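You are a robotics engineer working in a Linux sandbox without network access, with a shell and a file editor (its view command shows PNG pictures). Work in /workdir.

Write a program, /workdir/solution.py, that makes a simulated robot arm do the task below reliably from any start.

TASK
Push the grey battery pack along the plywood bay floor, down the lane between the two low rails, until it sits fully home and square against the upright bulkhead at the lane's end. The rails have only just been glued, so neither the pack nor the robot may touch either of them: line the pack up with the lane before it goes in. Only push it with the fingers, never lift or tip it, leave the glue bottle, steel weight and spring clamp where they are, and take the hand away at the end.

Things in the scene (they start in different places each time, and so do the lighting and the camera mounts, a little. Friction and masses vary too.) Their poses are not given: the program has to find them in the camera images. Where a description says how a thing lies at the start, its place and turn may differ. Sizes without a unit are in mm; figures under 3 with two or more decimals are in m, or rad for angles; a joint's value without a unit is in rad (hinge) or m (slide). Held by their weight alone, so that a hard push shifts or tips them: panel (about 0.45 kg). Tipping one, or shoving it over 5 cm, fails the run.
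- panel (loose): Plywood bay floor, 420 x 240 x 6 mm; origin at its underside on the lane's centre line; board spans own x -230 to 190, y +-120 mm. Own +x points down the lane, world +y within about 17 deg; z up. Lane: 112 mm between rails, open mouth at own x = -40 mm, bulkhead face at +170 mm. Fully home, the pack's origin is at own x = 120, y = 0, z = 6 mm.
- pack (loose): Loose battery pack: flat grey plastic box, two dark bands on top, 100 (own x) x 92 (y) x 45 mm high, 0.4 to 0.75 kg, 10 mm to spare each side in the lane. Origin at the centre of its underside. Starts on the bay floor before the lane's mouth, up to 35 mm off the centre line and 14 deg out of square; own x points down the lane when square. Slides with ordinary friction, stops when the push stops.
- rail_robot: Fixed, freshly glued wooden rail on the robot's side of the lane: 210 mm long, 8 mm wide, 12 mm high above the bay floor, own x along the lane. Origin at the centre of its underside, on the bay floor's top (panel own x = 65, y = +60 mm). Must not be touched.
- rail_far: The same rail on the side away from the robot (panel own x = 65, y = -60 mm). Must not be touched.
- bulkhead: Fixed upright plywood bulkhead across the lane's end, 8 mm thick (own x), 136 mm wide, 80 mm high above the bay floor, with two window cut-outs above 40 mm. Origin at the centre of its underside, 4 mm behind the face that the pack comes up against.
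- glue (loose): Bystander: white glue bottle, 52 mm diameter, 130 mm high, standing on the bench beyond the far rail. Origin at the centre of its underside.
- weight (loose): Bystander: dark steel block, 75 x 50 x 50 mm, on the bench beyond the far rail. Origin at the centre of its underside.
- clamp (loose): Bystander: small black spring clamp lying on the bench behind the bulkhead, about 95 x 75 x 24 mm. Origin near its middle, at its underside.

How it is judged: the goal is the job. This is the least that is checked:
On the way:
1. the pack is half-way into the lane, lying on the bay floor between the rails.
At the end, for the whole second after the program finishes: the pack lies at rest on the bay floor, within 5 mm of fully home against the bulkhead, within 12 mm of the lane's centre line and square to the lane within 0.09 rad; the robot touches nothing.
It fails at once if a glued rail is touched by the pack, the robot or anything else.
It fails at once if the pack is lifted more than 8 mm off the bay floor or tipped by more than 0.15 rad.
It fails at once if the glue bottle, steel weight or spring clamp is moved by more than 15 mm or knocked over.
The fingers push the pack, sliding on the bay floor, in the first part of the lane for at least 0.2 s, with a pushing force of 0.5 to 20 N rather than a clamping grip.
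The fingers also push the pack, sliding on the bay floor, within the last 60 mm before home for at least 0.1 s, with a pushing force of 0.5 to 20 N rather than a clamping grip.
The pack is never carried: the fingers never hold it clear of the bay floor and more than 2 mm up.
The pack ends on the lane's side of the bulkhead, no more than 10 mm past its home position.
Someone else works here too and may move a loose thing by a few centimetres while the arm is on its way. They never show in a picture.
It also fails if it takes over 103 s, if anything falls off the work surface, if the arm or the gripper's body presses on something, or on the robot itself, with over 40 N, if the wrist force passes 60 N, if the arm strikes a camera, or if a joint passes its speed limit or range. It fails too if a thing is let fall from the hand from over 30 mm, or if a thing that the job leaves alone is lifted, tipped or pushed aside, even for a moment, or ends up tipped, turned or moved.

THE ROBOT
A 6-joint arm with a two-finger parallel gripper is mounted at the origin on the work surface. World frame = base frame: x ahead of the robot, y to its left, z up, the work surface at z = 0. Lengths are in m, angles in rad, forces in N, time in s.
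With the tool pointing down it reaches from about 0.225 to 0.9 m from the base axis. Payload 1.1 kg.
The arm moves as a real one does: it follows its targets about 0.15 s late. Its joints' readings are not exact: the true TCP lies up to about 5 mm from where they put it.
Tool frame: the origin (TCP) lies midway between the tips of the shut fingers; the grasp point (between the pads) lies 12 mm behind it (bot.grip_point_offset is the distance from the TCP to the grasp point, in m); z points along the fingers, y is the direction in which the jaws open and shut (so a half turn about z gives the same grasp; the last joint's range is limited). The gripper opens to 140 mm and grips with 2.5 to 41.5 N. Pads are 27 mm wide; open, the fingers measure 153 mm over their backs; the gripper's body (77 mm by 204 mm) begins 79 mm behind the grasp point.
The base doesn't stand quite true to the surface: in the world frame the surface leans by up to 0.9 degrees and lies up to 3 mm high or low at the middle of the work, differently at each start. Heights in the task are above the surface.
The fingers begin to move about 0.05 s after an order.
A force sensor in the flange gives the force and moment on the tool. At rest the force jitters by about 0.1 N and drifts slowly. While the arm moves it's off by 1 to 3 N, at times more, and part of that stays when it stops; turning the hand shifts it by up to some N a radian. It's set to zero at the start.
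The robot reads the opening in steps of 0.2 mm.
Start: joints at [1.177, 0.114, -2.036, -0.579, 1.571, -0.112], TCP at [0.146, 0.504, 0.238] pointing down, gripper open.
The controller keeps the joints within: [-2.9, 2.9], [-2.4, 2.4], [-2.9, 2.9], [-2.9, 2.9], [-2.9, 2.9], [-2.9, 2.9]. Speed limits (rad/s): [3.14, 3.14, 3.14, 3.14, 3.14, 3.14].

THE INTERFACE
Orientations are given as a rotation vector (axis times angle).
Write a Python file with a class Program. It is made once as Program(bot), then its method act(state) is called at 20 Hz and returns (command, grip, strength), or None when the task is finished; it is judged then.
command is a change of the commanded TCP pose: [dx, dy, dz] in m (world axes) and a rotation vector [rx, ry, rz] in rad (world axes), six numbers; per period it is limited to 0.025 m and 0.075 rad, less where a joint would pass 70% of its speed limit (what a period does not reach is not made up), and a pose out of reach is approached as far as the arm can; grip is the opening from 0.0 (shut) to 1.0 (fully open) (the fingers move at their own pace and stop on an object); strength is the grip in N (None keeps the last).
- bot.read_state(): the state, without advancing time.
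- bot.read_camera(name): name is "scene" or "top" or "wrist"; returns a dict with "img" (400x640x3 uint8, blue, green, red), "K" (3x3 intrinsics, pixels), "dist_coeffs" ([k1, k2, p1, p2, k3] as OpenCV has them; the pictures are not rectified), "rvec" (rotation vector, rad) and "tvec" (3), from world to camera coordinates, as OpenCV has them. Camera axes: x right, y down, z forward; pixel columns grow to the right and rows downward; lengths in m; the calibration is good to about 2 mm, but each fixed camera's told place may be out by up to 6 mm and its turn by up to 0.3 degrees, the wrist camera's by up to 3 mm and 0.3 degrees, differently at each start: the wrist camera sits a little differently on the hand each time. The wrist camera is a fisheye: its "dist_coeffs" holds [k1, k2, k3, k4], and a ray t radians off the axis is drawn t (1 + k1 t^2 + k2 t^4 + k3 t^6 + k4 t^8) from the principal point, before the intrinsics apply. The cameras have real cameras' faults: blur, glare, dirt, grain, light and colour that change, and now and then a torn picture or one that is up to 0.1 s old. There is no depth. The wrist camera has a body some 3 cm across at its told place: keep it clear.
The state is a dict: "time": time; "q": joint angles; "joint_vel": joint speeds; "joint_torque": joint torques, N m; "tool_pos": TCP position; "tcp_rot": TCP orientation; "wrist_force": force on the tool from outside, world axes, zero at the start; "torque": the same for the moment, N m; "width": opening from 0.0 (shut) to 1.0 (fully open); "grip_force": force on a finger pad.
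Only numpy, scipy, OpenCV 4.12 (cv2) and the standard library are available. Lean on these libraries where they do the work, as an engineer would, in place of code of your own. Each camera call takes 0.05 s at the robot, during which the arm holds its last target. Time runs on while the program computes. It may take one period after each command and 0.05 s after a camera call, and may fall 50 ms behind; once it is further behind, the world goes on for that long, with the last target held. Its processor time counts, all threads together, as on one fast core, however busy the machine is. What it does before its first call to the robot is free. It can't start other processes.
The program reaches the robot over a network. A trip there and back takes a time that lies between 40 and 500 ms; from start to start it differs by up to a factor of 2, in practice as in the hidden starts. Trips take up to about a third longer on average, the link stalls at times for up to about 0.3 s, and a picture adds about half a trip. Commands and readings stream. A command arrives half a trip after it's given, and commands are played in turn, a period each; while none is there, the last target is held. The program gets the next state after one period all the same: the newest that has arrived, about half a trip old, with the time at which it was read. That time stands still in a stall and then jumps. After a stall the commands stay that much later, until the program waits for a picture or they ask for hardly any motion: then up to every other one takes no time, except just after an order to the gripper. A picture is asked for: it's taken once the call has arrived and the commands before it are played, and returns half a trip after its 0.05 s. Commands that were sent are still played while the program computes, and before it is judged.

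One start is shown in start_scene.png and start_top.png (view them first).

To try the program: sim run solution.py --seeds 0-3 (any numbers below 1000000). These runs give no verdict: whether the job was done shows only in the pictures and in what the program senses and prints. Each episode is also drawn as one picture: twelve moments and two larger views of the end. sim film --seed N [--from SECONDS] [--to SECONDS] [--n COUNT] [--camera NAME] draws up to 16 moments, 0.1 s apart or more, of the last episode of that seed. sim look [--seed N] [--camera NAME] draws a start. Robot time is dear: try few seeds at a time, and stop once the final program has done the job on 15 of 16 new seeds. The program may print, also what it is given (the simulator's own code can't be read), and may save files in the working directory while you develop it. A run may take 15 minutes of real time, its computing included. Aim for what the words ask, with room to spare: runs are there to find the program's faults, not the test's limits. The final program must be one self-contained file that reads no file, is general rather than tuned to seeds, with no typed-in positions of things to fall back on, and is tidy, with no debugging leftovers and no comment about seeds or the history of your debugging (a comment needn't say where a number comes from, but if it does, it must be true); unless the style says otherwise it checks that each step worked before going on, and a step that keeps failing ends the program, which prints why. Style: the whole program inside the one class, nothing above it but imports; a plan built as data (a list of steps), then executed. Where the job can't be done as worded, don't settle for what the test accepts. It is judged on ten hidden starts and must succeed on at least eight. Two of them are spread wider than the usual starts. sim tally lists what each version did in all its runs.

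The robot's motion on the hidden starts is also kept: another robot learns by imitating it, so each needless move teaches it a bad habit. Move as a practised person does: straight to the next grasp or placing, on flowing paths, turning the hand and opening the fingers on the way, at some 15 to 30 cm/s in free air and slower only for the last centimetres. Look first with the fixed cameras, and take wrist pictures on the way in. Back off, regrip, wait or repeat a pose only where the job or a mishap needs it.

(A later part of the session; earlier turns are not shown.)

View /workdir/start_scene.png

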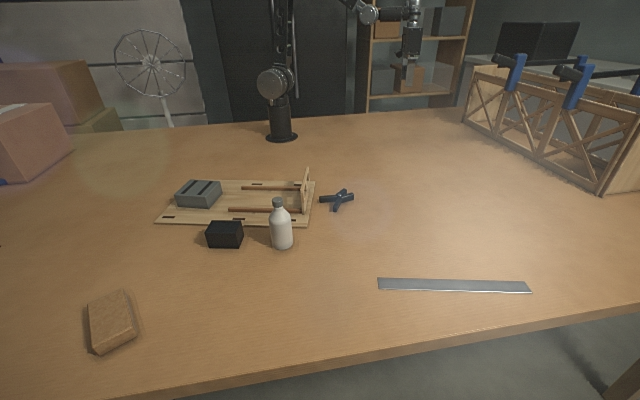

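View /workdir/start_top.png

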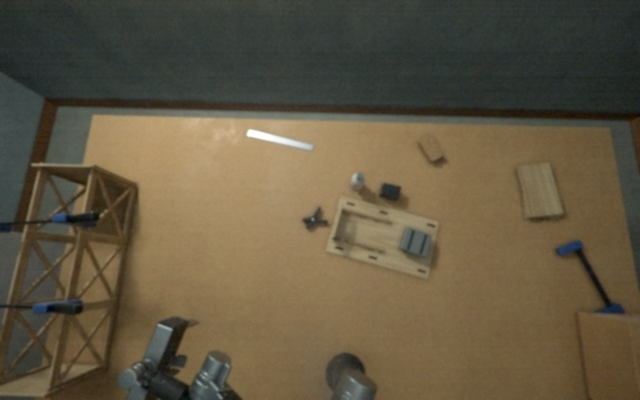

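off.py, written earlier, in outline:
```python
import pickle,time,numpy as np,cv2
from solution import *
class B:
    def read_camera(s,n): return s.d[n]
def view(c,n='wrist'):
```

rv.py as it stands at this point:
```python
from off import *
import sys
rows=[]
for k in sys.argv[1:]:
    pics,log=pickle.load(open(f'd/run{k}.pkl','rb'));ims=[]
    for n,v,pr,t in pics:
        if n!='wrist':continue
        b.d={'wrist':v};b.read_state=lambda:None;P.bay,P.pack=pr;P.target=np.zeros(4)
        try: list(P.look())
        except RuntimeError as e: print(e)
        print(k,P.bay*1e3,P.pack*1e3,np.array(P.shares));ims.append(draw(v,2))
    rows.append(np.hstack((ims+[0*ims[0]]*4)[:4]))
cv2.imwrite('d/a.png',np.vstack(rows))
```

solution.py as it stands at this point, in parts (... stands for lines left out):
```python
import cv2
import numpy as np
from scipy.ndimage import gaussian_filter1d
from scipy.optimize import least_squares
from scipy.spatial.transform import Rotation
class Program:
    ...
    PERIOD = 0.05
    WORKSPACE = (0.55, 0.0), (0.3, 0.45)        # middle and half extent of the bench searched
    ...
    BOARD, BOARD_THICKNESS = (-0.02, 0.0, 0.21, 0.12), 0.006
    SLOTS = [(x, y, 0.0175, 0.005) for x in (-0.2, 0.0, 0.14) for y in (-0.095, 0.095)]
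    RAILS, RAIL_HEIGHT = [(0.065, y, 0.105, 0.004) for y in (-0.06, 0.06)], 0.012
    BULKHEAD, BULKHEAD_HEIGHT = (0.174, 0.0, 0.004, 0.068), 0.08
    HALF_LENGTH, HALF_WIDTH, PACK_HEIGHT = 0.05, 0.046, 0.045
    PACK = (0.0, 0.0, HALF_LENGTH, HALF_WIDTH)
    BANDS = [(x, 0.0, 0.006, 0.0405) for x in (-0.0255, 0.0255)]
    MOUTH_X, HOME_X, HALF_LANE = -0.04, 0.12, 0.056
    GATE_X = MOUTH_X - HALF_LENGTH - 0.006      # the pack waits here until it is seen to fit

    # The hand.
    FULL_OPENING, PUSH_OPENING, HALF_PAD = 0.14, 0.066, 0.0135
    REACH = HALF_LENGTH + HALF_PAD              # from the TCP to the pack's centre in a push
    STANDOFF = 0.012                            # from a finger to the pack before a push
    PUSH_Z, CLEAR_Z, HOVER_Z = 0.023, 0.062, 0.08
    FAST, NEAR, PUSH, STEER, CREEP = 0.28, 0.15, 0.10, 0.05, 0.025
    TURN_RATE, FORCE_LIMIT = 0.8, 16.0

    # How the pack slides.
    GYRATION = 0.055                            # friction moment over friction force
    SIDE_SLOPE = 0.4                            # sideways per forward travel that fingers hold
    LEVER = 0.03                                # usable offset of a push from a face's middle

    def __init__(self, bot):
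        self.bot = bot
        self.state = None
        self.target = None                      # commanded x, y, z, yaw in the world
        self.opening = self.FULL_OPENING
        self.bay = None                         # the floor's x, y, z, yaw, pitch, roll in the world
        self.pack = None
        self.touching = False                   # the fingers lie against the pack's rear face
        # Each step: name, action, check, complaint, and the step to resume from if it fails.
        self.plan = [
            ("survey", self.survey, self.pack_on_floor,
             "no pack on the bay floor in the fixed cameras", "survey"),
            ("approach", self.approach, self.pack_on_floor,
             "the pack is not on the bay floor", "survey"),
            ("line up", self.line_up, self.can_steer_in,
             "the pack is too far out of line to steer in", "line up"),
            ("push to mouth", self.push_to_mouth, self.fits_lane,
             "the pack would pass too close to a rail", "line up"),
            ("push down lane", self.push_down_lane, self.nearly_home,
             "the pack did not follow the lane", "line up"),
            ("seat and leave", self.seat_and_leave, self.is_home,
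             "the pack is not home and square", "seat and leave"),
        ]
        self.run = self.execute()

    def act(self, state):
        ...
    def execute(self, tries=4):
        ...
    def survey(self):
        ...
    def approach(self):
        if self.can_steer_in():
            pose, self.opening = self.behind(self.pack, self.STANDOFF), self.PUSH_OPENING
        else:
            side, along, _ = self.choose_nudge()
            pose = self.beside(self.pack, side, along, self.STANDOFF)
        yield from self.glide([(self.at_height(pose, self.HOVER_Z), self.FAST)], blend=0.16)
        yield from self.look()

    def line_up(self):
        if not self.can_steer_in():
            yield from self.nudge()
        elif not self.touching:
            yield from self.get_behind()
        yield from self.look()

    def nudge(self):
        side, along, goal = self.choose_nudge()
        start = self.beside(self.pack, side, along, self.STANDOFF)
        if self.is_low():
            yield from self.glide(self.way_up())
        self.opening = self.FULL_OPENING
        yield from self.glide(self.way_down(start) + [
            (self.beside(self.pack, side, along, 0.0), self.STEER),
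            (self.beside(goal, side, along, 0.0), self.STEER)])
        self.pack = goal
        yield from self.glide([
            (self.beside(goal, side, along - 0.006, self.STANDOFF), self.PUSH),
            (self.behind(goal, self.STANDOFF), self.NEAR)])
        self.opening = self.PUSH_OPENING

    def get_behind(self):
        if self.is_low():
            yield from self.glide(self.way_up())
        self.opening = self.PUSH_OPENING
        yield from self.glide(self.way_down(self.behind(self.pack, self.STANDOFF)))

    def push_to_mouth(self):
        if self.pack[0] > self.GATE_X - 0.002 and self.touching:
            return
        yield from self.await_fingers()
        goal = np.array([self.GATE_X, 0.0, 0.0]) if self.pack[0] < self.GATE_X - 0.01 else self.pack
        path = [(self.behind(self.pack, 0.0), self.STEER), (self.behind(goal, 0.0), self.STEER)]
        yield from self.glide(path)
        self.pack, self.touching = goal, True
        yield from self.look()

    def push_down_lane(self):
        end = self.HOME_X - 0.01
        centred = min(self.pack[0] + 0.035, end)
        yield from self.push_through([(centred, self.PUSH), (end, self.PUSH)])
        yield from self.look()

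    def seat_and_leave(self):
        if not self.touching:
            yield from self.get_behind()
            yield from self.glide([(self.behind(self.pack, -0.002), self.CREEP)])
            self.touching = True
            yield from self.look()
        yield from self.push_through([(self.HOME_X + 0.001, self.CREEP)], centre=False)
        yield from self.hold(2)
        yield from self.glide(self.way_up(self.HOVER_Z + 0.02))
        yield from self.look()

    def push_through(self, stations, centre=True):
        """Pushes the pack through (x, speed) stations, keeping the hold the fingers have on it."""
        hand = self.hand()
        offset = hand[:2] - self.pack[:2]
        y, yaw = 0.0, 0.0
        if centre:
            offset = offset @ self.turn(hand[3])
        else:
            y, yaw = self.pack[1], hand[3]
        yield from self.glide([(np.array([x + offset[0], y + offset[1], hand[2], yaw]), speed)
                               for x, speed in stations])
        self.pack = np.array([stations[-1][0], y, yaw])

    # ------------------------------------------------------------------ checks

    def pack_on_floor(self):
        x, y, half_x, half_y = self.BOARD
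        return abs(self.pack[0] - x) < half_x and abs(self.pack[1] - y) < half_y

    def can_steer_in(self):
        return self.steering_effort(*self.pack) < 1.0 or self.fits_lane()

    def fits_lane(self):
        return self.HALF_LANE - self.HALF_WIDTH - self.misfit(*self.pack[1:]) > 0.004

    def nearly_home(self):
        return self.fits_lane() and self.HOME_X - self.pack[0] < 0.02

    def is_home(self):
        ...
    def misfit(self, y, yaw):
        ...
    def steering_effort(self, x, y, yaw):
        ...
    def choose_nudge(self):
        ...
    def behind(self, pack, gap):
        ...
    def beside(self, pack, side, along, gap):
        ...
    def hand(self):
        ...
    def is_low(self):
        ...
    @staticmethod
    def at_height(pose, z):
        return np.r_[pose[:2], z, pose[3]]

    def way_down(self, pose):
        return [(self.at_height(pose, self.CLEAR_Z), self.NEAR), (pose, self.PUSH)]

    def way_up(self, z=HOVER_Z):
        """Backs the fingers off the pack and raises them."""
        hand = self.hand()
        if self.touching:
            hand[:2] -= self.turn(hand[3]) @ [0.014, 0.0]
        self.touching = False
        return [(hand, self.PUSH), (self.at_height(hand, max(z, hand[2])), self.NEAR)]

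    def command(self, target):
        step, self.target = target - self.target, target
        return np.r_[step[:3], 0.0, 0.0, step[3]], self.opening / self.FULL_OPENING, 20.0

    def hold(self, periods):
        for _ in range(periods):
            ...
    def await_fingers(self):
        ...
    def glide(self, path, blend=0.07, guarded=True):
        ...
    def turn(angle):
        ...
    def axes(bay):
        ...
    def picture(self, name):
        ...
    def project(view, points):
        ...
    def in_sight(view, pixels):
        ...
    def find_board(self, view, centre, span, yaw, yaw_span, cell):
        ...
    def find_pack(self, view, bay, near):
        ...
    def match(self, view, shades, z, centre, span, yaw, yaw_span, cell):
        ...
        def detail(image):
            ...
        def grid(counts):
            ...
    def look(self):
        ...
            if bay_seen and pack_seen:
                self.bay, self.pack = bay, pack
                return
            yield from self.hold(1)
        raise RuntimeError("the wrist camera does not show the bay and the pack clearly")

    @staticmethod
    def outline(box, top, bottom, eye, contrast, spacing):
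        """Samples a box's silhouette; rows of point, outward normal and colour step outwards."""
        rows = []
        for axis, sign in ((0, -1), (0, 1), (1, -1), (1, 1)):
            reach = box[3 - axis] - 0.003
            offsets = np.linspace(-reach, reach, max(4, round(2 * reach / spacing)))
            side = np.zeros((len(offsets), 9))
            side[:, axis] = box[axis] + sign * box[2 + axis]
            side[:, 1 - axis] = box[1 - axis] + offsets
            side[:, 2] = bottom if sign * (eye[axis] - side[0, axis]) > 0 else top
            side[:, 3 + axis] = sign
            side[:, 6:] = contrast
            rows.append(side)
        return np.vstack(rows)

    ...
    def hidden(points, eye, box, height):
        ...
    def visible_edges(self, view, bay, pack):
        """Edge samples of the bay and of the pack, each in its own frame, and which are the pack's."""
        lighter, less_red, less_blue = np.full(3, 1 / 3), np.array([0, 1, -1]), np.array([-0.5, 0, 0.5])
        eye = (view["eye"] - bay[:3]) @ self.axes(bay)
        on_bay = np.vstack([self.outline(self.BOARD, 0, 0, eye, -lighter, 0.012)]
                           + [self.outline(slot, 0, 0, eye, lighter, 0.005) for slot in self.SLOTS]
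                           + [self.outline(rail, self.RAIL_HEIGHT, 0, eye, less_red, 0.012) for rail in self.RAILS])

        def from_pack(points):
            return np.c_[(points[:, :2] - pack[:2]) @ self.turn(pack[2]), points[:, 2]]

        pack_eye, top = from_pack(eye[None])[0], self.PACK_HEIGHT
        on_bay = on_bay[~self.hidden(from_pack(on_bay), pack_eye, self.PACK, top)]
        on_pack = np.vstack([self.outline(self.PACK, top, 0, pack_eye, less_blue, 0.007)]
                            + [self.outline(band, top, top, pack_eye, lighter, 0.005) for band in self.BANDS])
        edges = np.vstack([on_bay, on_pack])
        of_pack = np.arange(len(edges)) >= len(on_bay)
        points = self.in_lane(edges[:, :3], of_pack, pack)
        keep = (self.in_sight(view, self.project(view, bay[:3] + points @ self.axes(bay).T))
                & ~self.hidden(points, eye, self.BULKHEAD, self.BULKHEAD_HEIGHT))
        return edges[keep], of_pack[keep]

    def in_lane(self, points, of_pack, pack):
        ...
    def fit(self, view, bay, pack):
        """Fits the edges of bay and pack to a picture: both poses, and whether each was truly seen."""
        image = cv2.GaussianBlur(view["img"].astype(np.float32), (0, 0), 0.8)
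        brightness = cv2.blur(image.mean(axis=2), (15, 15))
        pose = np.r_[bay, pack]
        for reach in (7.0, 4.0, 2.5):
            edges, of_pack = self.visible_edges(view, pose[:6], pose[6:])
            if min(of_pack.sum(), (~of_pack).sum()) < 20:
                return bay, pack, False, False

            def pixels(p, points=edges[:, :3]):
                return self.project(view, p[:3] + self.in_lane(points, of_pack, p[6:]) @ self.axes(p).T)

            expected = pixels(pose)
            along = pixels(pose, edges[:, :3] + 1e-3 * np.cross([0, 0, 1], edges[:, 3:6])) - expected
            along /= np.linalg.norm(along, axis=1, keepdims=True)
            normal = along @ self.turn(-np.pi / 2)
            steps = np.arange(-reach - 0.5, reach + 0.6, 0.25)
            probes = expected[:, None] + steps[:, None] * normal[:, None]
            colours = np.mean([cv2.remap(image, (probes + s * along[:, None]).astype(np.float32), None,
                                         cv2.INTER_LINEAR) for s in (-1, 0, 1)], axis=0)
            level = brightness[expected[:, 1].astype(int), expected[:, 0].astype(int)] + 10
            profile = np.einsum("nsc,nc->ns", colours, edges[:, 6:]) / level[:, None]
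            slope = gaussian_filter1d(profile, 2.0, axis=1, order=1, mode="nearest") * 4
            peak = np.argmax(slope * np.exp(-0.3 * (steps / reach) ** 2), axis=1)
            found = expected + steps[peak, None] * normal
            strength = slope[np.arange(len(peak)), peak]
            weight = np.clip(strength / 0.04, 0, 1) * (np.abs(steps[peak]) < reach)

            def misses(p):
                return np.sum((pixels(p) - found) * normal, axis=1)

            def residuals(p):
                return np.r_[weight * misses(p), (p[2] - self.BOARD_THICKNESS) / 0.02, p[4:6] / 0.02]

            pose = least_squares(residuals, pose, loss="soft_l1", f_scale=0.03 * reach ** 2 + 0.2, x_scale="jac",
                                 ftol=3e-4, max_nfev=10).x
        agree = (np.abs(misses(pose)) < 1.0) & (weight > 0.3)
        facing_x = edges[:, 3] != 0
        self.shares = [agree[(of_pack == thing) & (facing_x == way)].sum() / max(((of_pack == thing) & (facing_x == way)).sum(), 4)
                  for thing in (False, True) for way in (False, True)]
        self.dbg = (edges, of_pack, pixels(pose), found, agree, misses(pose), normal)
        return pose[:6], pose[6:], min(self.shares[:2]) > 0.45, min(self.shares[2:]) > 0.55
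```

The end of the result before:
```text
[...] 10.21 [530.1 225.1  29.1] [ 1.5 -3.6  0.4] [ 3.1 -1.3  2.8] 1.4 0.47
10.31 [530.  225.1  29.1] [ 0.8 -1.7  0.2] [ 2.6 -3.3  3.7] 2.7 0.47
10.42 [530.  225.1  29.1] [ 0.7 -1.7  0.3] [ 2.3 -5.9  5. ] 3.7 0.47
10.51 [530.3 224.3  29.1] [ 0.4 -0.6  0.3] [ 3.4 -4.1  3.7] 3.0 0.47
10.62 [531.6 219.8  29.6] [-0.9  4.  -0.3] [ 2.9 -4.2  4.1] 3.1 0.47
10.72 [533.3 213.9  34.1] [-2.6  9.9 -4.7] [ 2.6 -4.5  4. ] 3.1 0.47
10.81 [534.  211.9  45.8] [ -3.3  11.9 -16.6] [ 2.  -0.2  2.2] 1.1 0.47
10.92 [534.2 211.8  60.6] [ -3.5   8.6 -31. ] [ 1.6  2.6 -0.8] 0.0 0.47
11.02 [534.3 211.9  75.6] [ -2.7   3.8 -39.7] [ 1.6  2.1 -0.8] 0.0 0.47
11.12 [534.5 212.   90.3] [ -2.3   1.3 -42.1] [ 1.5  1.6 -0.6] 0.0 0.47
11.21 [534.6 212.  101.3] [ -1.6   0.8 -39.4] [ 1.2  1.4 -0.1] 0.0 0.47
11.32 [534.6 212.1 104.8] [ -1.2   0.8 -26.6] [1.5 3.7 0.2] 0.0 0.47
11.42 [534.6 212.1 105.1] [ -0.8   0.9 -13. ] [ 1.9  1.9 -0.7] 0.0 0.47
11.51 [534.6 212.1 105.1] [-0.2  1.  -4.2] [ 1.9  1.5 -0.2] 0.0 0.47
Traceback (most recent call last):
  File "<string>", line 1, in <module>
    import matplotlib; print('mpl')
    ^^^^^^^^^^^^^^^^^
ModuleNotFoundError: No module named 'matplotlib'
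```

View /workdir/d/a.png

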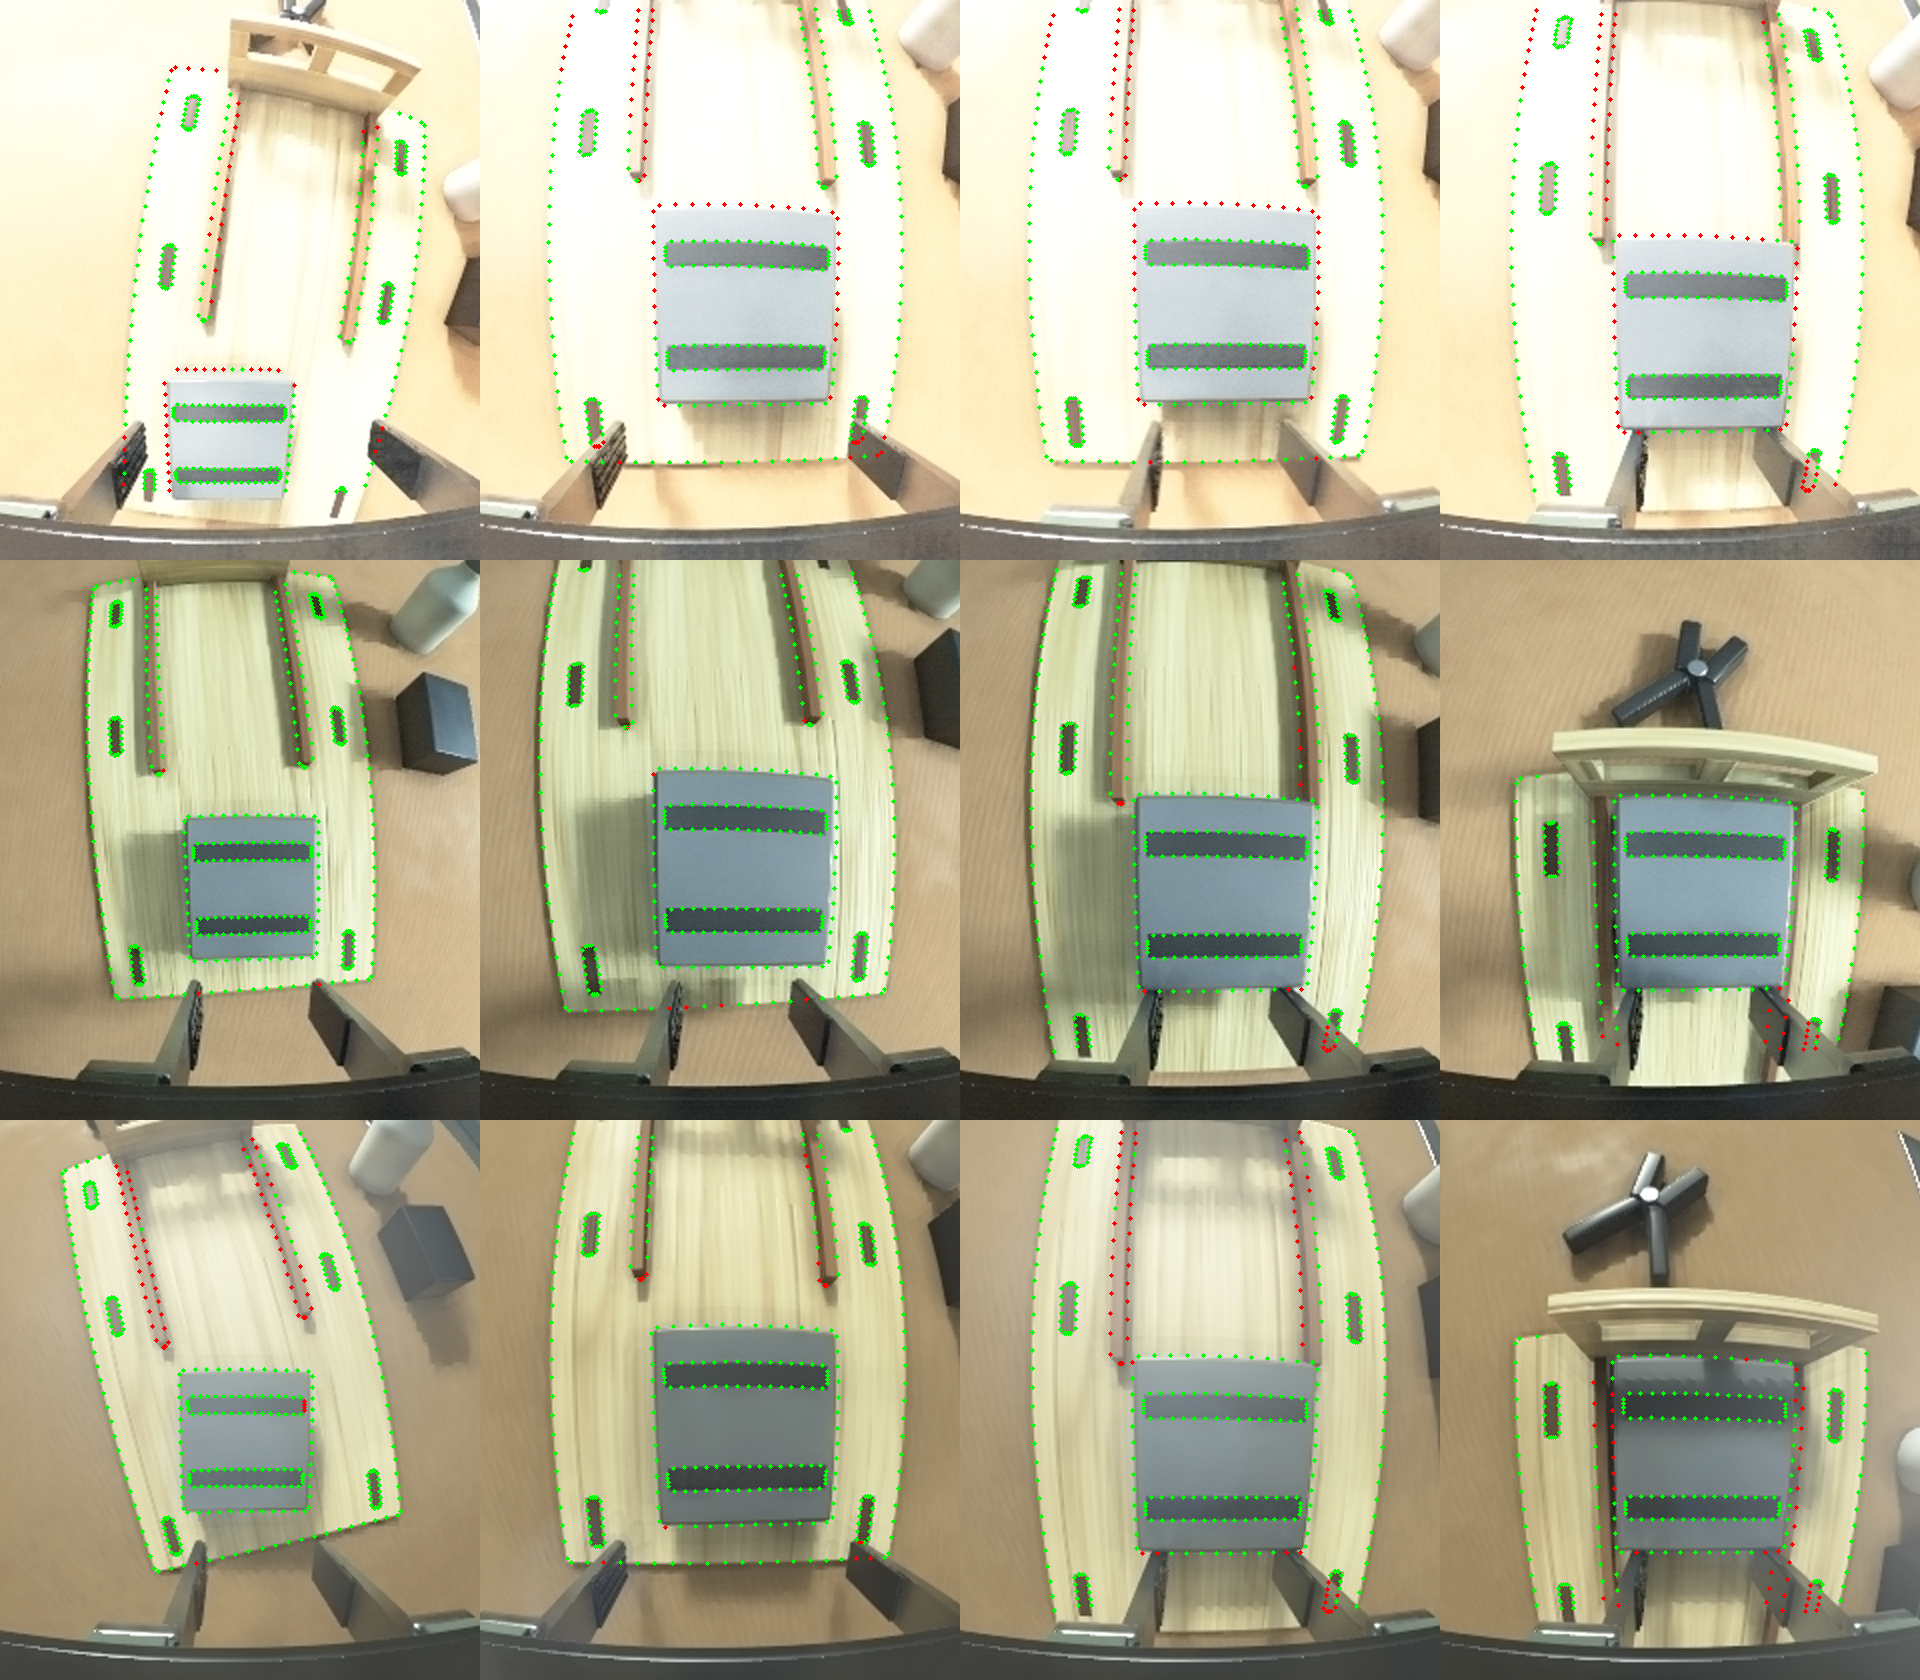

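```bash
cd /workdir; python3 - <<'E'
s=open('solution.py').read()
def rep(a,b):
    global s
    assert s.count(a)==1,(a,s.count(a))
    s=s.replace(a,b)
rep('''        self.touching = False                   # the fingers lie against the pack's rear face
''','')
rep('''self.line_up, self.can_steer_in,
             "the pack is too far out of line to steer in"''','''self.line_up, self.ready_to_push,
             "the pack is out of line or not in front of the fingers"''')
rep("SIDE_SLOPE = 0.4 ","SIDE_SLOPE = 0.5 ")
rep("    FAST, NEAR, PUSH, STEER, CREEP = 0.28, 0.15,","    SINK = 0.007                                # slope that keeps the fingers from raising the pack\n    FAST, NEAR, PUSH, STEER, CREEP = 0.28, 0.17,")
rep("PUSH_Z, CLEAR_Z, HOVER_Z = 0.023, 0.062, 0.08","PUSH_Z, CLEAR_Z, HOVER_Z, AWAY_Z = 0.024, 0.062, 0.08, 0.12")
rep('''        if self.can_steer_in():
            pose, self.opening''','''        if self.steering_effort(*self.pack) < 0.7:
            pose, self.opening''')
a=s.index("    def line_up(self):");b=s.index("    def nudge(self):")
s=s[:a]+'''    def line_up(self):
        if not self.can_steer_in():
            yield from self.nudge()
        elif not self.fingers_behind():
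            yield from self.get_behind()
        yield from self.look()

'''+s[b:]
a=s.index("    def push_to_mouth(self):");b=s.index("    # ------------------------------------------------------------------ checks")
s=s[:a]+'''    def push_to_mouth(self):
        yield from self.await_fingers()
        if self.pack[0] < self.GATE_X - 0.005:
            goal = np.array([self.GATE_X, 0.0, 0.0])
        else:
            goal = self.pack
        yield from self.glide([(self.behind(self.pack, 0.0), self.STEER), (self.behind(goal, 0.0), self.STEER)])
        self.pack = goal
        yield from self.look()

    def push_down_lane(self):
        end = max(self.HOME_X - 0.01, self.pack[0])
        centred = min(self.pack[0] + 0.035, end)
        yield from self.push_through([(centred, 0.0, 0.0), (end, 0.0, 0.0)], self.PUSH)
        yield from self.look()

    def seat_and_leave(self):
        if not self.fingers_behind():
            yield from self.get_behind()
            yield from self.glide([(self.behind(self.pack, -0.002), self.CREEP)])
            yield from self.look()
        yield from self.push_through([(self.HOME_X + 0.001, self.pack[1], 0.0)], self.CREEP)
        yield from self.hold(2)
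        yield from self.glide([(self.behind(self.pack, self.STANDOFF), self.PUSH),
                               (self.at_height(self.behind(self.pack, 0.04), self.AWAY_Z), self.NEAR)])
        yield from self.look()

    def push_through(self, poses, speed):
        """Pushes the pack through poses, keeping the fingers where they lie on its rear face."""
        hand = self.hand()
        offset = (hand[:2] - self.pack[:2]) @ self.turn(self.pack[2])
        path = [(np.r_[(x, y) + self.turn(yaw) @ offset, hand[2] - self.SINK * (x - self.pack[0]), yaw], speed)
                for x, y, yaw in poses]
        yield from self.glide(path)
        self.pack = np.array(poses[-1])

'''+s[b:]
rep('''    def fits_lane(self):''','''    def fingers_behind(self):
        gap, aside = (self.behind(self.pack, 0.0) - self.hand())[:2] @ self.turn(self.pack[2])
        return self.is_low() and -0.008 < gap < 2 * self.STANDOFF and abs(aside) < self.STANDOFF

    def ready_to_push(self):
        return self.can_steer_in() and self.fingers_behind()

    def ready_to_enter(self):
        return self.fits_lane() and self.fingers_behind()

    def fits_lane(self):''')
rep("self.push_to_mouth, self.fits_lane,","self.push_to_mouth, self.ready_to_enter,")
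a=s.index("    def way_up(self");b=s.index("    def command(")
s=s[:a]+'''    def way_up(self):
        """Backs the fingers off the pack and raises them."""
        hand = self.hand()
        if self.fingers_behind():
            hand[:2] -= self.turn(hand[3]) @ [self.STANDOFF, 0.0]
        return [(hand, self.PUSH), (self.at_height(hand, max(self.HOVER_Z, hand[2])), self.NEAR)]

'''+s[b:]
rep("                self.touching = False\n","")
rep("np.array([0, 1, -1]), np.array([-0.5, 0, 0.5])","np.array([0, 1, -0.88]), np.array([-0.4, 0, 0.6])")
rep("min(self.shares[2:]) > 0.55","min(self.shares[2:]) > 0.45")
open('solution.py','w').write(s)
E
python3 rv.py 2 0 1; cat solution.py tail.py > dev.py; sim run dev.py --seeds 3-8 | grep -v drawn
```

```text
2 [ 599.79    21.564    7.014 1290.639  -10.498   16.946] [-127.717   29.035  118.225] [0.853 0.836 1.    0.833]
2 [ 599.265   22.401    7.524 1290.106  -10.665   14.877] [-124.012   -2.46     5.112] [0.827 0.838 0.905 0.857]
2 [ 599.339   22.374    7.742 1291.193  -10.463   17.246] [-124.009   -2.004    5.243] [0.875 0.971 0.952 0.857]
2 [ 599.497   21.987    7.356 1289.597   -9.673   13.915] [-97.506  -0.814   2.369] [0.832 0.92  0.833 0.833]
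2 [ 601.532   20.232    7.74  1291.92    -1.087   13.625] [110.462   2.907   1.168] [0.857 0.962 0.452 0.833]
the wrist camera does not show the bay and the pack clearly
2 [ 601.543   20.184    7.514 1291.895   -1.795   14.661] [121.      3.334  -2.317] [0.801 0.841 0.4   1.   ]
0 [ 545.455  169.378    5.675 1851.08    -7.895   15.429] [-139.53    -5.264  -44.808] [0.995 0.976 1.    1.   ]
0 [ 545.755  169.262    6.031 1851.159   -9.998   15.57 ] [-139.242   -5.816  -46.136] [0.987 0.938 0.714 0.988]
0 [ 546.134  169.387    5.623 1850.66    -7.713   14.595] [-97.212  -0.822   2.397] [0.949 0.92  0.738 0.929]
the wrist camera does not show the bay and the pack clearly
0 [ 546.594  169.454    5.743 1850.78    -6.879   19.63 ] [110.   0.   0.] [0.854 1.    0.429 0.94 ]
the wrist camera does not show the bay and the pack clearly
0 [ 548.029  168.54     5.18  1849.329    2.429   10.012] [121.      0.936   1.451] [0.824 0.818 0.45  0.986]
1 [ 633.088   55.066    2.958 1332.66   -14.559    3.967] [-132.597   15.783 -220.598] [0.936 0.887 1.    1.   ]
1 [ 633.84    55.205    3.6   1333.17   -16.669    7.806] [-139.306   -0.838   17.436] [1.    0.922 0.929 0.893]
1 [ 633.981   54.789    3.216 1332.441  -13.996    5.034] [-97.771  -0.218   0.786] [0.959 0.837 0.976 0.881]
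1 [ 635.489   53.248    3.527 1333.347   -6.014    7.509] [110.475   2.326  -5.069] [0.8   1.    0.548 0.833]
1 [ 635.478   54.561    4.149 1331.417    2.353    4.83 ] [119.252   1.43    0.196] [0.846 0.818 0.575 1.   ]
seed 3: ran (31.32 s, 1.57 s of it while the program computed)
  peaks (forces smoothed over 0.04 s; joint_speed as a share of its limit): {'wrist_N': 6.01, 'joint_speed': 0.28}
  printed:
    survey [ 486.   -64.     6.  1620.8    0.     0. ] [-145.2   -3.5 -160. ]
    t=4.6 bay [ 482.1  -58.4    1.6 1629.3  -10.    -5.2] pack [-145.    -4.4 -170.2] hand-pack [-79.6  10.8] z 86.7 q [ 93 100 100  85] eff 0.50 F [-0.9 -0.1 -0.2]
    t=5.8 bay [ 482.5  -58.7    2.  1629.1  -10.6   -7.1] pack [-144.8   -4.7 -168.2] hand-pack [-74.3  13.4] z 23.8 q [95 96 95 84] eff 0.51 F [ 0.3 -0.4 -0. ]
    t=7.7 bay [ 482.7  -58.8    1.6 1629.1   -9.3   -7. ] pack [-96.1  -0.8  -3.4] hand-pack [-63.3   1. ] z 24.1 q [91 91 95 84]  F [ 0.  -1.8 -1.8]
    t=10.4 bay [ 483.7  -59.8    1.5 1628.3   -1.9   -9.6] pack [110.6   1.   -2. ] hand-pack [-63.    0.8] z 23.2 q [ 79 100  47  82]  F [-0.9 -3.6  1.8]
       weak fit [90.8 91.1 40.  93.1]
       weak fit [89.  91.1 40.  90.3]
       weak fit [83.3 91.1 40.  87.5]
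       weak fit [84.5 88.9 40.  87.5]
       weak fit [88.1 91.1 40.  90.3]
       weak fit [88.1 91.1 40.  88.9]
    'seat and leave': the wrist camera does not show the bay and the pack clearly; trying again from 'seat and leave'.
    t=16.1 bay [ 483.6  -57.7    1.4 1626.3   -3.8  -10.3] pack [119.8   0.9  -1.7] hand-pack [-62.4   0.2] z 24.0 q [81 92 62 95]  F [ 0.1 -5.6 -0.9]
       weak fit [90.2 91.1 40.  94.4]
       weak fit [89.5 91.1 40.  94.4]
       weak fit [88.3 91.1 40.  87.5]
       weak fit [88.9 91.1 40.  87.5]
       weak fit [89.6 91.1 40.  87.5]
       weak fit [89.5 91.1 40.  87.5]
    'seat and leave': the wrist camera does not show the bay and the pack clearly; trying again from 'seat and leave'.
    t=21.4 bay [ 483.5  -55.6    1.5 1625.8   -3.3  -11.8] pack [119.8   0.7  -2.6] hand-pack [-62.4   0.1] z 24.0 q [82 88 62 95]  F [-0.4 -5.2 -1.1]
       weak fit [90.9 91.1 40.  90.3]
       weak fit [90.9 91.1 40.  91.7]
       weak fit [85.2 91.1 40.  87.5]
       weak fit [86.4 91.1 40.  87.5]
       weak fit [87.8 91.1 40.  87.5]
       weak fit [85.3 91.1 40.  87.5]
    'seat and leave': the wrist camera does not show the bay and the pack clearly; trying again from 'seat and leave'.
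    t=26.6 bay [ 483.4  -53.3    1.4 1624.4   -4.5  -10.6] pack [119.8   0.8  -1.6] hand-pack [-62.6   0.1] z 24.1 q [82 92 62 98]  F [-0.7 -4.8 -0.9]
       weak fit [90.9 91.1 40.  91.7]
       weak fit [90.2 91.1 40.  91.7]
       weak fit [87.6 91.1 40.  87.5]
       weak fit [87.6 91.1 40.  87.5]
       weak fit [90.3 91.1 40.  87.5]
       weak fit [90.3 91.1 40.  87.5]
    Giving up: 'seat and leave' failed 4 times: the wrist camera does not show the bay and the pack clearly.
    saved 6
seed 4: ran (14.45 s, 0.42 s of it while the program computed)
  peaks (forces smoothed over 0.04 s; joint_speed as a share of its limit): {'wrist_N': 12.08, 'joint_speed': 0.24}
  printed:
    survey [ 614.   -76.     6.  1300.8    0.     0. ] [-133.4   -5.8 -160. ]
    t=4.7 bay [ 613.3  -73.9    5.3 1330.9    0.1   17.8] pack [-132.6   -8.5 -160. ] hand-pack [-76.9  21.2] z 80.4 q [ 93  97 100 100] eff 0.83 F [0.4 1.3 0.2]
    t=5.9 bay [ 613.7  -74.1    5.6 1330.6    1.2   19.6] pack [-132.5   -8.4 -161.9] hand-pack [-74.5  12.4] z 23.5 q [93 94 90 98] eff 0.83 F [0.3 0.7 0.2]
    t=7.5 bay [ 613.8  -74.3    5.4 1330.3    0.3   16.9] pack [-95.   -0.8   2.1] hand-pack [-64.4   0.8] z 24.3 q [88 92 97 88]  F [ 1.2 -1.2 -1.8]
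    t=10.2 bay [ 615.9  -75.9    5.8 1331.5    8.2   18.4] pack [110.4   3.    3.4] hand-pack [-63.9   0.4] z 22.8 q [ 81 100  64  84]  F [-0.6 -3.6  3.9]
       weak fit [90.8 82.2 40.  98.6]
       weak fit [92.3 82.2 42.5 98.6]
       weak fit [ 89.4  82.2  42.5 100. ]
       weak fit [ 90.8  82.2  42.5 100. ]
    t=13.1 bay [ 615.   -75.8    5.3 1330.7    3.7   24. ] pack [119.8   3.6   4.1] hand-pack [-101.7   -0.8] z 120.4 q [ 91  82  47 100]  F [ 0.6  0.5 -0.1]
    Done: the pack is 0.2 mm from home, 3.6 mm off centre, 0.004 rad out of square.
    saved 3
seed 5: ran (18.16 s, 1.93 s of it while the program computed)
  peaks (forces smoothed over 0.04 s; joint_speed as a share of its limit): {'wrist_N': 3.66, 'joint_speed': 0.26}
  printed:
    survey [ 498.     0.     6.  1420.8    0.     0. ] [-146.    -7.7 -200. ]
    t=4.3 bay [ 497.2    2.9    1.8 1448.9  -19.     6.9] pack [-146.2   -8.  -231.4] hand-pack [-74.6  20.8] z 88.3 q [ 81 100 100  97] eff 0.73 F [0.1 0.1 0.1]
    t=5.5 bay [ 497.4    2.4    2.3 1449.1  -19.1    6.8] pack [-146.    -8.1 -231.4] hand-pack [-73.3  17.8] z 23.5 q [83 97 95 90] eff 0.74 F [ 1.1 -0.9 -0.1]
    t=7.4 bay [ 497.1    2.8    1.9 1448.5  -17.6    5.7] pack [-94.3  -1.8  -9. ] hand-pack [-65.5   1.3] z 24.2 q [81 87 90 94]  F [-0.3 -2.5 -1.4]
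       weak fit [71.3 96.2 38.1 83.3]
       weak fit [71.3 96.2 38.1 83.3]
       weak fit [72.3 96.2 38.1 81. ]
       weak fit [71.  96.2 38.1 78.6]
       weak fit [70.  96.2 38.1 77.4]
       weak fit [70.  96.2 38.1 77.4]
    'push down lane': the wrist camera does not show the bay and the pack clearly; trying again from 'line up'.
       weak fit [68.6 96.2 38.1 77.4]
       weak fit [69.3 96.2 38.1 77.4]
       weak fit [73.  96.2 38.1 78.6]
       weak fit [71.3 96.2 38.1 77.4]
       weak fit [72.  96.2 38.1 76.2]
       weak fit [72.  96.2 38.1 76.2]
    'line up': the wrist camera does not show the bay and the pack clearly; trying again from 'line up'.
       weak fit [70.  96.2 38.1 81. ]
       weak fit [70.7 96.2 38.1 77.4]
       weak fit [70.  96.2 38.1 78.6]
       weak fit [70.3 96.2 38.1 77.4]
       weak fit [70.  96.2 38.1 79.8]
       weak fit [71.  96.2 38.1 77.4]
    'line up': the wrist camera does not show the bay and the pack clearly; trying again from 'line up'.
       weak fit [69.3 96.2 38.1 77.4]
       weak fit [70.  96.2 38.1 77.4]
       weak fit [71.3 96.2 38.1 77.4]
       weak fit [70.3 96.2 38.1 77.4]
       weak fit [69.6 96.2 38.1 77.4]
       weak fit [71.  96.2 38.1 77.4]
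    'line up': the wrist camera does not show the bay and the pack clearly; trying again from 'line up'.
       weak fit [71.  96.2 38.1 77.4]
       weak fit [72.  96.2 38.1 77.4]
       weak fit [71.3 96.2 38.1 77.4]
       weak fit [71.3 96.2 38.1 77.4]
       weak fit [71.  96.2 38.1 77.4]
       weak fit [70.3 96.2 38.1 77.4]
    Giving up: 'line up' failed 4 times: the wrist camera does not show the bay and the pack clearly.
    saved 4
seed 6: ran (30.1 s, 1.76 s of it while the program computed)
  peaks (forces smoothed over 0.04 s; joint_speed as a share of its limit): {'wrist_N': 6.89, 'joint_speed': 0.26}
  printed:
    survey [ 482.    -8.     6.  1500.8    0.     0. ] [-123.7   10.8  -80. ]
    t=4.1 bay [ 479.    -5.1   10.5 1505.9   -7.9   24.1] pack [-123.3    9.5  -81.5] hand-pack [-25.4  -9.4] z 76.7 q [ 87 100 100 100] eff 0.69 F [-0.7  0.7 -0.4]
    t=5.4 bay [ 479.1   -4.3   10.9 1505.6   -6.3   21.2] pack [-123.5    9.2  -83.8] hand-pack [-75.9   6.2] z 23.3 q [99 94 95 86] eff 0.67 F [-1.4  0.4  0.8]
    t=6.9 bay [ 479.2   -4.7   10.8 1505.5   -5.7   21.5] pack [-96.3   0.7   1.2] hand-pack [-62.8  -0.5] z 24.0 q [92 92 92 91]  F [-1.7 -1.8  1.5]
    t=9.6 bay [ 481.1   -6.3   10.7 1505.8   -3.2   27.8] pack [111.5   2.9   2.5] hand-pack [-62.9  -1.3] z 22.7 q [84 96 52 82]  F [-0.8 -2.9  2. ]
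       weak fit [85.2 86.7 40.  86.1]
       weak fit [85.9 86.7 40.  84.7]
       weak fit [81.1 86.7 40.  84.7]
       weak fit [83.6 88.9 45.  86.1]
       weak fit [89.5 84.4 40.  84.7]
       weak fit [88.1 84.4 40.  84.7]
    'seat and leave': the wrist camera does not show the bay and the pack clearly; trying again from 'seat and leave'.
    t=15.0 bay [ 481.7   -4.7   10.8 1506.1   -1.3   28. ] pack [120.    3.2  -3. ] hand-pack [-62.2   0.2] z 24.0 q [82 88 50 97]  F [-1.5 -4.3  1. ]
       weak fit [87.4 86.7 40.  90.3]
       weak fit [87.4 88.9 37.5 88.9]
       weak fit [87.4 91.1 40.  87.5]
       weak fit [87.4 95.6 40.  91.7]
       weak fit [83.9 95.6 40.  86.1]
       weak fit [83.2 95.6 40.  86.1]
    'seat and leave': the wrist camera does not show the bay and the pack clearly; trying again from 'seat and leave'.
       weak fit [81.6 88.5 45.  94.4]
       weak fit [81.6 88.5 45.  95.8]
    t=20.5 bay [ 481.8   -2.6   10.9 1507.1   -0.2   25. ] pack [120.    3.1  -0.9] hand-pack [-62.6  -0. ] z 24.0 q [83 96 47 97]  F [-3.  -4.8  2.9]
       weak fit [83.9 84.4 40.  84.7]
       weak fit [83.9 88.9 40.  84.7]
       weak fit [ 83.9 100.   40.   86.1]
       weak fit [ 88.1 100.   40.   87.5]
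       weak fit [87.4 95.6 40.  88.9]
       weak fit [87.4 95.6 40.  86.1]
    'seat and leave': the wrist camera does not show the bay and the pack clearly; trying again from 'seat and leave'.
    t=25.6 bay [ 482.1   -1.    10.7 1507.2   -1.4   25.3] pack [120.1   3.   -1. ] hand-pack [-62.2   0.3] z 24.0 q [82 92 47 97]  F [-2.9 -4.4  3.4]
       weak fit [87.4 91.1 40.  86.1]
       weak fit [88.1 91.1 40.  84.7]
       weak fit [82.5 97.8 40.  86.1]
       weak fit [83.9 97.8 40.  84.7]
       weak fit [ 86.  100.   40.   87.5]
       weak fit [ 85.3 100.   40.   84.7]
    Giving up: 'seat and leave' failed 4 times: the wrist camera does not show the bay and the pack clearly.
    saved 7
seed 7: ran (16.5 s, 0.32 s of it while the program computed)
  peaks (forces smoothed over 0.04 s; joint_speed as a share of its limit): {'wrist_N': 5.07, 'joint_speed': 0.26}
  printed:
    survey [ 590.   -60.     6.  1420.8    0.     0. ] [-141.8   31.3  160. ]
    t=4.4 bay [ 584.3  -57.9    4.5 1418.9  -16.6    4.8] pack [-140.3   26.5  161.5] hand-pack [ 16.4 -10.2] z 83.5 q [84 93 97 91] eff 1.36 F [-0.6  0.3  0.1]
      nudge 1.0 18 [-138.1    0.     3.8]
    t=7.5 bay [ 583.5  -57.5    4.8 1418.1  -18.1    3.2] pack [-137.3   -0.9    9.6] hand-pack [-76.6  -0.4] z 24.0 q [ 84  89 100  91] eff 0.04 F [0.1 0.9 0.2]
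    t=9.4 bay [ 583.9  -57.8    4.6 1417.3  -16.3    1.8] pack [-95.5   0.1   4.7] hand-pack [-63.8   0.1] z 23.9 q [83 85 80 95]  F [-1.1 -1.4 -1.2]
    t=12.4 bay [ 586.   -59.4    5.2 1417.4   -7.2    2.8] pack [110.6   3.1   3.4] hand-pack [-63.4  -0.3] z 22.3 q [ 83 100  69  84]  F [-0.5 -1.7  0.9]
       weak fit [ 90.9  82.2  42.5 100. ]
       weak fit [ 89.5  82.2  42.5 100. ]
    t=15.1 bay [ 585.6  -58.1    4.7 1417.1   -9.6    7.2] pack [119.9   3.4   1.8] hand-pack [-103.4   -0.4] z 120.4 q [ 89  82  52 100]  F [-0.2 -0.  -0.6]
    Done: the pack is 0.1 mm from home, 3.4 mm off centre, 0.002 rad out of square.
    saved 5
seed 8: ran (24.02 s, 1.57 s of it while the program computed)
  peaks (forces smoothed over 0.04 s; joint_speed as a share of its limit): {'wrist_N': 6.43, 'joint_speed': 0.27}
  printed:
    survey [ 518.     4.     6.  1740.8    0.     0. ] [-125.8   -5.6  -80. ]
    t=4.3 bay [ 511.5    8.1    6.  1751.    -7.7    8.5] pack [-126.4   -7.6  -61.5] hand-pack [-79.2   5. ] z 81.6 q [ 97  97 100  89] eff 0.62 F [ 1.7  0.6 -0.4]
    t=5.4 bay [ 511.8    7.9    6.2 1750.5   -6.7    8.6] pack [-126.2   -7.7  -61.5] hand-pack [-75.3   4.9] z 23.6 q [ 97  95 100  86] eff 0.63 F [ 1.6 -0.5  0.4]
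    t=6.9 bay [ 511.8    8.     5.9 1750.3   -6.5    7.8] pack [-97.4  -1.2  -1.9] hand-pack [-62.1   1.2] z 24.3 q [95 92 92 85]  F [ 2.7 -2.4 -1.7]
    t=9.6 bay [ 512.5    6.8    5.8 1750.7   -0.4    4.9] pack [110.9   0.1  -0. ] hand-pack [-62.    1.4] z 23.3 q [ 83 100  45  84]  F [ 1.6 -2.3  2. ]
       weak fit [89.3 91.1 40.  95.8]
       weak fit [89.3 91.1 40.  95.8]
       weak fit [88.  91.1 42.5 91.7]
       weak fit [88.  91.1 42.5 91.7]
       weak fit [89.4 91.1 42.5 94.4]
       weak fit [89.4 91.1 40.  94.4]
    'seat and leave': the wrist camera does not show the bay and the pack clearly; trying again from 'seat and leave'.
       weak fit [83.1 84.6 42.5 97.2]
       weak fit [83.1 84.6 42.5 97.2]
       weak fit [85.4 84.6 42.5 95.8]
       weak fit [85.4 84.6 45.  95.8]
       weak fit [84.3 84.6 42.5 97.2]
       weak fit [83.1 84.6 42.5 97.2]
    'seat and leave': the wrist camera does not show the bay and the pack clearly; trying again from 'seat and leave'.
       weak fit [89.4 91.1 42.5 93.1]
       weak fit [89.4 91.1 40.  94.4]
       weak fit [88.1 91.1 40.  95.8]
       weak fit [88.1 91.1 40.  94.4]
       weak fit [88.1 91.1 42.5 93.1]
       weak fit [88.1 91.1 40.  94.4]
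    'seat and leave': the wrist camera does not show the bay and the pack clearly; trying again from 'seat and leave'.
       weak fit [84.3 84.6 45.  95.8]
       weak fit [84.3 84.6 45.  95.8]
       weak fit [85.4 84.6 45.  95.8]
       weak fit [85.4 84.6 45.  95.8]
       weak fit [84.3 84.6 42.5 97.2]
       weak fit [85.4 84.6 45.  97.2]
    Giving up: 'seat and leave' failed 4 times: the wrist camera does not show the bay and the pack clearly.
    saved 8
6 run
```

```bash
cd /workdir; python3 - <<'E'
s=open('solution.py').read()
def rep(a,b):
    global s
    assert s.count(a)==1,(a,s.count(a))
    s=s.replace(a,b)
rep("def outline(box, top, bottom, eye, contrast, spacing):","def outline(box, top, bottom, eye, cues, spacing):")
rep("rows of point, outward normal and colour step outwards.","rows of point, outward normal and two colour steps that mark it.")
rep("np.zeros((len(offsets), 9))","np.zeros((len(offsets), 12))")
rep("side[:, 6:] = contrast","side[:, 6:] = np.ravel(cues)")
rep("np.array([0, 1, -0.88]), np.array([-0.4, 0, 0.6])","np.array([0, 1, -1]), np.array([-0.5, 0, 0.5])\n        board_cues, mark_cues = (-lighter, less_blue), (lighter, lighter)\n        rail_cues, pack_cues = (less_red, 0.2 * lighter), (less_blue, 0.3 * lighter)")
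rep("eye, -lighter, 0.012","eye, board_cues, 0.012");rep("0, 0, eye, lighter,","0, 0, eye, mark_cues,");rep("eye, less_red, 0.012","eye, rail_cues, 0.012")
rep("pack_eye, less_blue,","pack_eye, pack_cues,");rep("pack_eye, lighter,","pack_eye, mark_cues,")
rep('''np.einsum("nsc,nc->ns", colours, edges[:, 6:]) / level[:, None]''','''np.einsum("nsc,nkc->kns", colours, edges[:, 6:].reshape(-1, 2, 3)) / level[:, None]''')
rep('''axis=1, order=1, mode="nearest") * 4''','''axis=2, order=1, mode="nearest").max(axis=0) / 0.25''')
a=s.index("    def seat_and_leave");b=s.index("    def push_through")
s=s[:a]+'''    def seat_and_leave(self):
        if not self.fingers_behind():
            yield from self.get_behind()
            yield from self.look()
            if not self.is_home():
                yield from self.glide([(self.behind(self.pack, -0.001), self.CREEP)])
                yield from self.look()
        if not self.is_home():
            yield from self.push_through([(self.HOME_X + 0.001, self.pack[1], 0.0)], self.CREEP)
            yield from self.hold(2)
        yield from self.glide([(self.behind(self.pack, self.STANDOFF), self.PUSH),
                               (self.at_height(self.behind(self.pack, 0.04), self.AWAY_Z), self.NEAR)])
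        yield from self.look()

'''+s[b:]
open('solution.py','w').write(s)
E
cat > allv.py <<'E'
from off import *
import glob
out=[];sh=[]
for k in range(len(glob.glob('d/run*'))):
    pics,log=pickle.load(open(f'd/run{k}.pkl','rb'))
    for i,(n,v,pr,t) in enumerate(pics):
        if n!='wrist':continue
        b.d={'wrist':v};b.read_state=lambda:None;P.bay,P.pack=pr;P.target=np.zeros(4)
        try: list(P.look())
        except RuntimeError as e: print(k,i,e,np.array(P.shares));continue
        sh.append(P.shares+[k,i]);out.append((k,i,v,P.bay,P.pack,P.dbg))
sh=np.array(sh);print(len(sh));print(np.percentile(sh[:,:4],[0,5,50],axis=0)); print(sh[sh[:,:4].argmin(0)])
pickle.dump(out,open('d/fits.pkl','wb'))
E
python3 allv.py
cat > cal.py <<'E'
from off import *
out=pickle.load(open('d/fits.pkl','rb'))
for k in sorted({o[0] for o in out}):
    F=[o for o in out if o[0]==k][:5]
    def res(x):
        r=[]
        for j,(_,i,v,bay,pk,(e,op,px,f,ag,m,n)) in enumerate(F):
            v=dict(v);K=v['K'].copy();K[0,0]*=1+x[0];K[1,1]*=1+x[1];K[:2,2]+=x[2:4];v['K']=K;v['dist_coeffs']=v['dist_coeffs']+[x[4],0,0,0]
            p=x[5+9*j:14+9*j]
            r.append((((P.project(v,p[:3]+P.in_lane(e[:,:3],op,p[6:])@P.axes(p).T)-f)*n).sum(1))[ag])
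        return np.concatenate(r)
    x0=np.r_[np.zeros(5),np.concatenate([np.r_[o[3],o[4]] for o in F])]
    x=least_squares(res,x0,x_scale='jac',loss='soft_l1',f_scale=.4).x
    print(k,x[:5],res(x0).std().round(2),res(x).std().round(2))
    for j in (2,3): print('    ',(x0[5+9*j:14+9*j]*1e3).round(1),(x[5+9*j:14+9*j]*1e3).round(1))
E
python3 cal.py
```

```text
4 4 the wrist camera does not show the bay and the pack clearly [0.733 0.962 0.405 0.976]
4 5 the wrist camera does not show the bay and the pack clearly [0.735 0.923 0.405 0.964]
4 6 the wrist camera does not show the bay and the pack clearly [0.725 0.962 0.405 0.976]
4 7 the wrist camera does not show the bay and the pack clearly [0.725 0.923 0.405 0.952]
4 8 the wrist camera does not show the bay and the pack clearly [0.745 0.923 0.405 0.976]
4 9 the wrist camera does not show the bay and the pack clearly [0.725 0.923 0.405 0.976]
4 10 the wrist camera does not show the bay and the pack clearly [0.725 0.923 0.405 0.976]
4 11 the wrist camera does not show the bay and the pack clearly [0.725 0.923 0.405 0.976]
4 12 the wrist camera does not show the bay and the pack clearly [0.745 0.923 0.405 0.976]
4 13 the wrist camera does not show the bay and the pack clearly [0.745 0.923 0.405 0.952]
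4 14 the wrist camera does not show the bay and the pack clearly [0.755 0.923 0.405 0.964]
4 15 the wrist camera does not show the bay and the pack clearly [0.745 0.923 0.405 0.976]
4 16 the wrist camera does not show the bay and the pack clearly [0.735 0.923 0.405 0.976]
4 17 the wrist camera does not show the bay and the pack clearly [0.725 0.923 0.405 0.976]
4 18 the wrist camera does not show the bay and the pack clearly [0.725 0.962 0.405 0.964]
7 8 the wrist camera does not show the bay and the pack clearly [0.857 0.885 0.4   0.986]
7 12 the wrist camera does not show the bay and the pack clearly [0.857 0.885 0.4   0.972]
85
[[0.753 0.712 0.452 0.845]
 [0.81  0.818 0.595 0.893]
 [0.895 0.911 0.881 0.972]]
[[0.753 0.712 0.952 0.976 4.    3.   ]
 [0.753 0.712 0.952 0.976 4.    3.   ]
 [0.843 0.962 0.452 0.952 7.    4.   ]
 [0.88  0.971 0.762 0.845 2.    3.   ]]
0 [ 0.06   0.064  0.164 -0.189 -0.033] 0.3 0.22
     [ 546.5  169.4    5.6 1850.6   -7.7   18.5  -97.1   -0.5   -0. ] [ 547.2  166.3   -3.5 1850.6  -19.6   20.2  -95.8   -0.7   -0.1]
     [ 548.3  168.6    5.7 1850.1    5.6   12.4  110.4    0.9    2.7] [ 549.   165.5   -6.7 1849.4  -13.9   17.1  112.     1.1    0.8]
1 [ 0.056  0.06   0.107 -1.256 -0.033] 0.3 0.23
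     [ 633.9   54.8    3.2 1332.5  -13.7    4.6  -97.8   -0.2    0.9] [ 632.9   50.5   -5.1 1332.7  -24.1    6.8  -96.2   -0.1    0. ]
     [ 635.4   53.3    3.5 1333.    -4.7    6.5  110.4    2.3   -5.1] [ 634.3   49.1   -7.4 1332.6  -16.8    9.7  111.9    1.9   -4.1]
2 [ 0.061  0.066  0.378  0.163 -0.034] 0.33 0.25
     [ 599.3   22.4    7.7 1291.2  -10.6   16.5 -124.    -2.1    5.3] [ 598.1   20.    -0.9 1290.9  -25.1   18.7 -122.8   -2.5    4.4]
     [ 599.5   22.     7.3 1289.5   -9.4   13.2  -97.5   -1.     2.3] [ 598.3   19.5   -1.9 1290.2  -23.6   17.9  -96.3   -0.9    1.9]
3 [ 0.061  0.064  0.019 -0.199 -0.035] 0.32 0.24
     [ 613.6  -74.2    5.3 1330.    -0.6   14.7  -94.9   -1.1    3.5] [ 612.9  -77.3   -3.8 1330.7  -13.8   16.5  -93.6   -1.     2. ]
     [ 615.8  -75.9    5.5 1331.1    7.2   18.   110.6    3.2    0.4] [ 615.1  -79.    -6.9 1330.8   -9.2   22.6  112.1    2.9    2.3]
4 [ 0.059  0.061 -1.346 -3.553 -0.037] 0.34 0.27
     [ 496.     3.2    1.2 1447.2  -20.5   -7.9  -94.4   -3.7   -6.6] [ 497.5   -4.8   -7.  1448.1  -24.5   -7.3  -92.1   -2.6   -7.2]
     [] []
5 [ 0.051  0.054  0.142 -0.536 -0.028] 0.28 0.21
     [ 584.   -57.9    4.7 1417.5  -15.8    3.4  -95.4    0.3    2.3] [ 583.3  -61.    -3.3 1417.8  -24.5    4.3  -94.2    0.2    3.2]
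     [ 585.9  -59.3    5.  1417.    -6.6    1.3  110.6    2.6    3.6] [ 585.3  -62.4   -5.2 1417.1  -21.3    5.   112.     2.7    3.1]
6 [ 0.053  0.056  0.07  -1.508 -0.031] 0.28 0.22
     [ 482.6  -58.7    1.6 1629.3   -9.    -7.3  -96.1   -0.9   -2.8] [ 482.8  -63.5   -6.3 1629.5  -17.    -7.4  -94.4   -1.    -2.7]
     [ 483.8  -59.8    1.1 1628.3   -3.7   -9.8  110.8    0.9   -2.8] [ 484.2  -64.3   -8.6 1628.3  -12.7   -6.5  112.2    1.1   -1.3]
7 [ 0.058  0.061 -0.43  -2.083 -0.036] 0.31 0.25
     [ 478.9   -4.7   10.6 1505.    -7.    18.4  -96.2    0.4    0.7] [ 479.3  -10.5    2.3 1505.4  -16.    18.6  -94.3    0.7    0.2]
     [ 480.7   -6.3   10.2 1505.1   -3.3   22.9  111.5    3.4    1. ] [ 481.2  -11.9    0.1 1505.3  -10.1   25.8  113.1    3.1   -0.1]
8 [ 0.052  0.055 -0.213 -1.802 -0.031] 0.29 0.23
     [ 511.8    8.     5.9 1750.4   -6.2    7.9  -97.3   -1.2   -0.5] [ 513.     3.    -1.8 1750.4  -13.3    7.4  -95.6   -1.2   -1.8]
     [ 512.2    6.8    5.5 1750.7   -1.     0.7  111.    -0.6   -0.5] [ 513.9    2.1   -3.8 1750.5   -7.8    7.8  112.5    0.4   -1.1]
```

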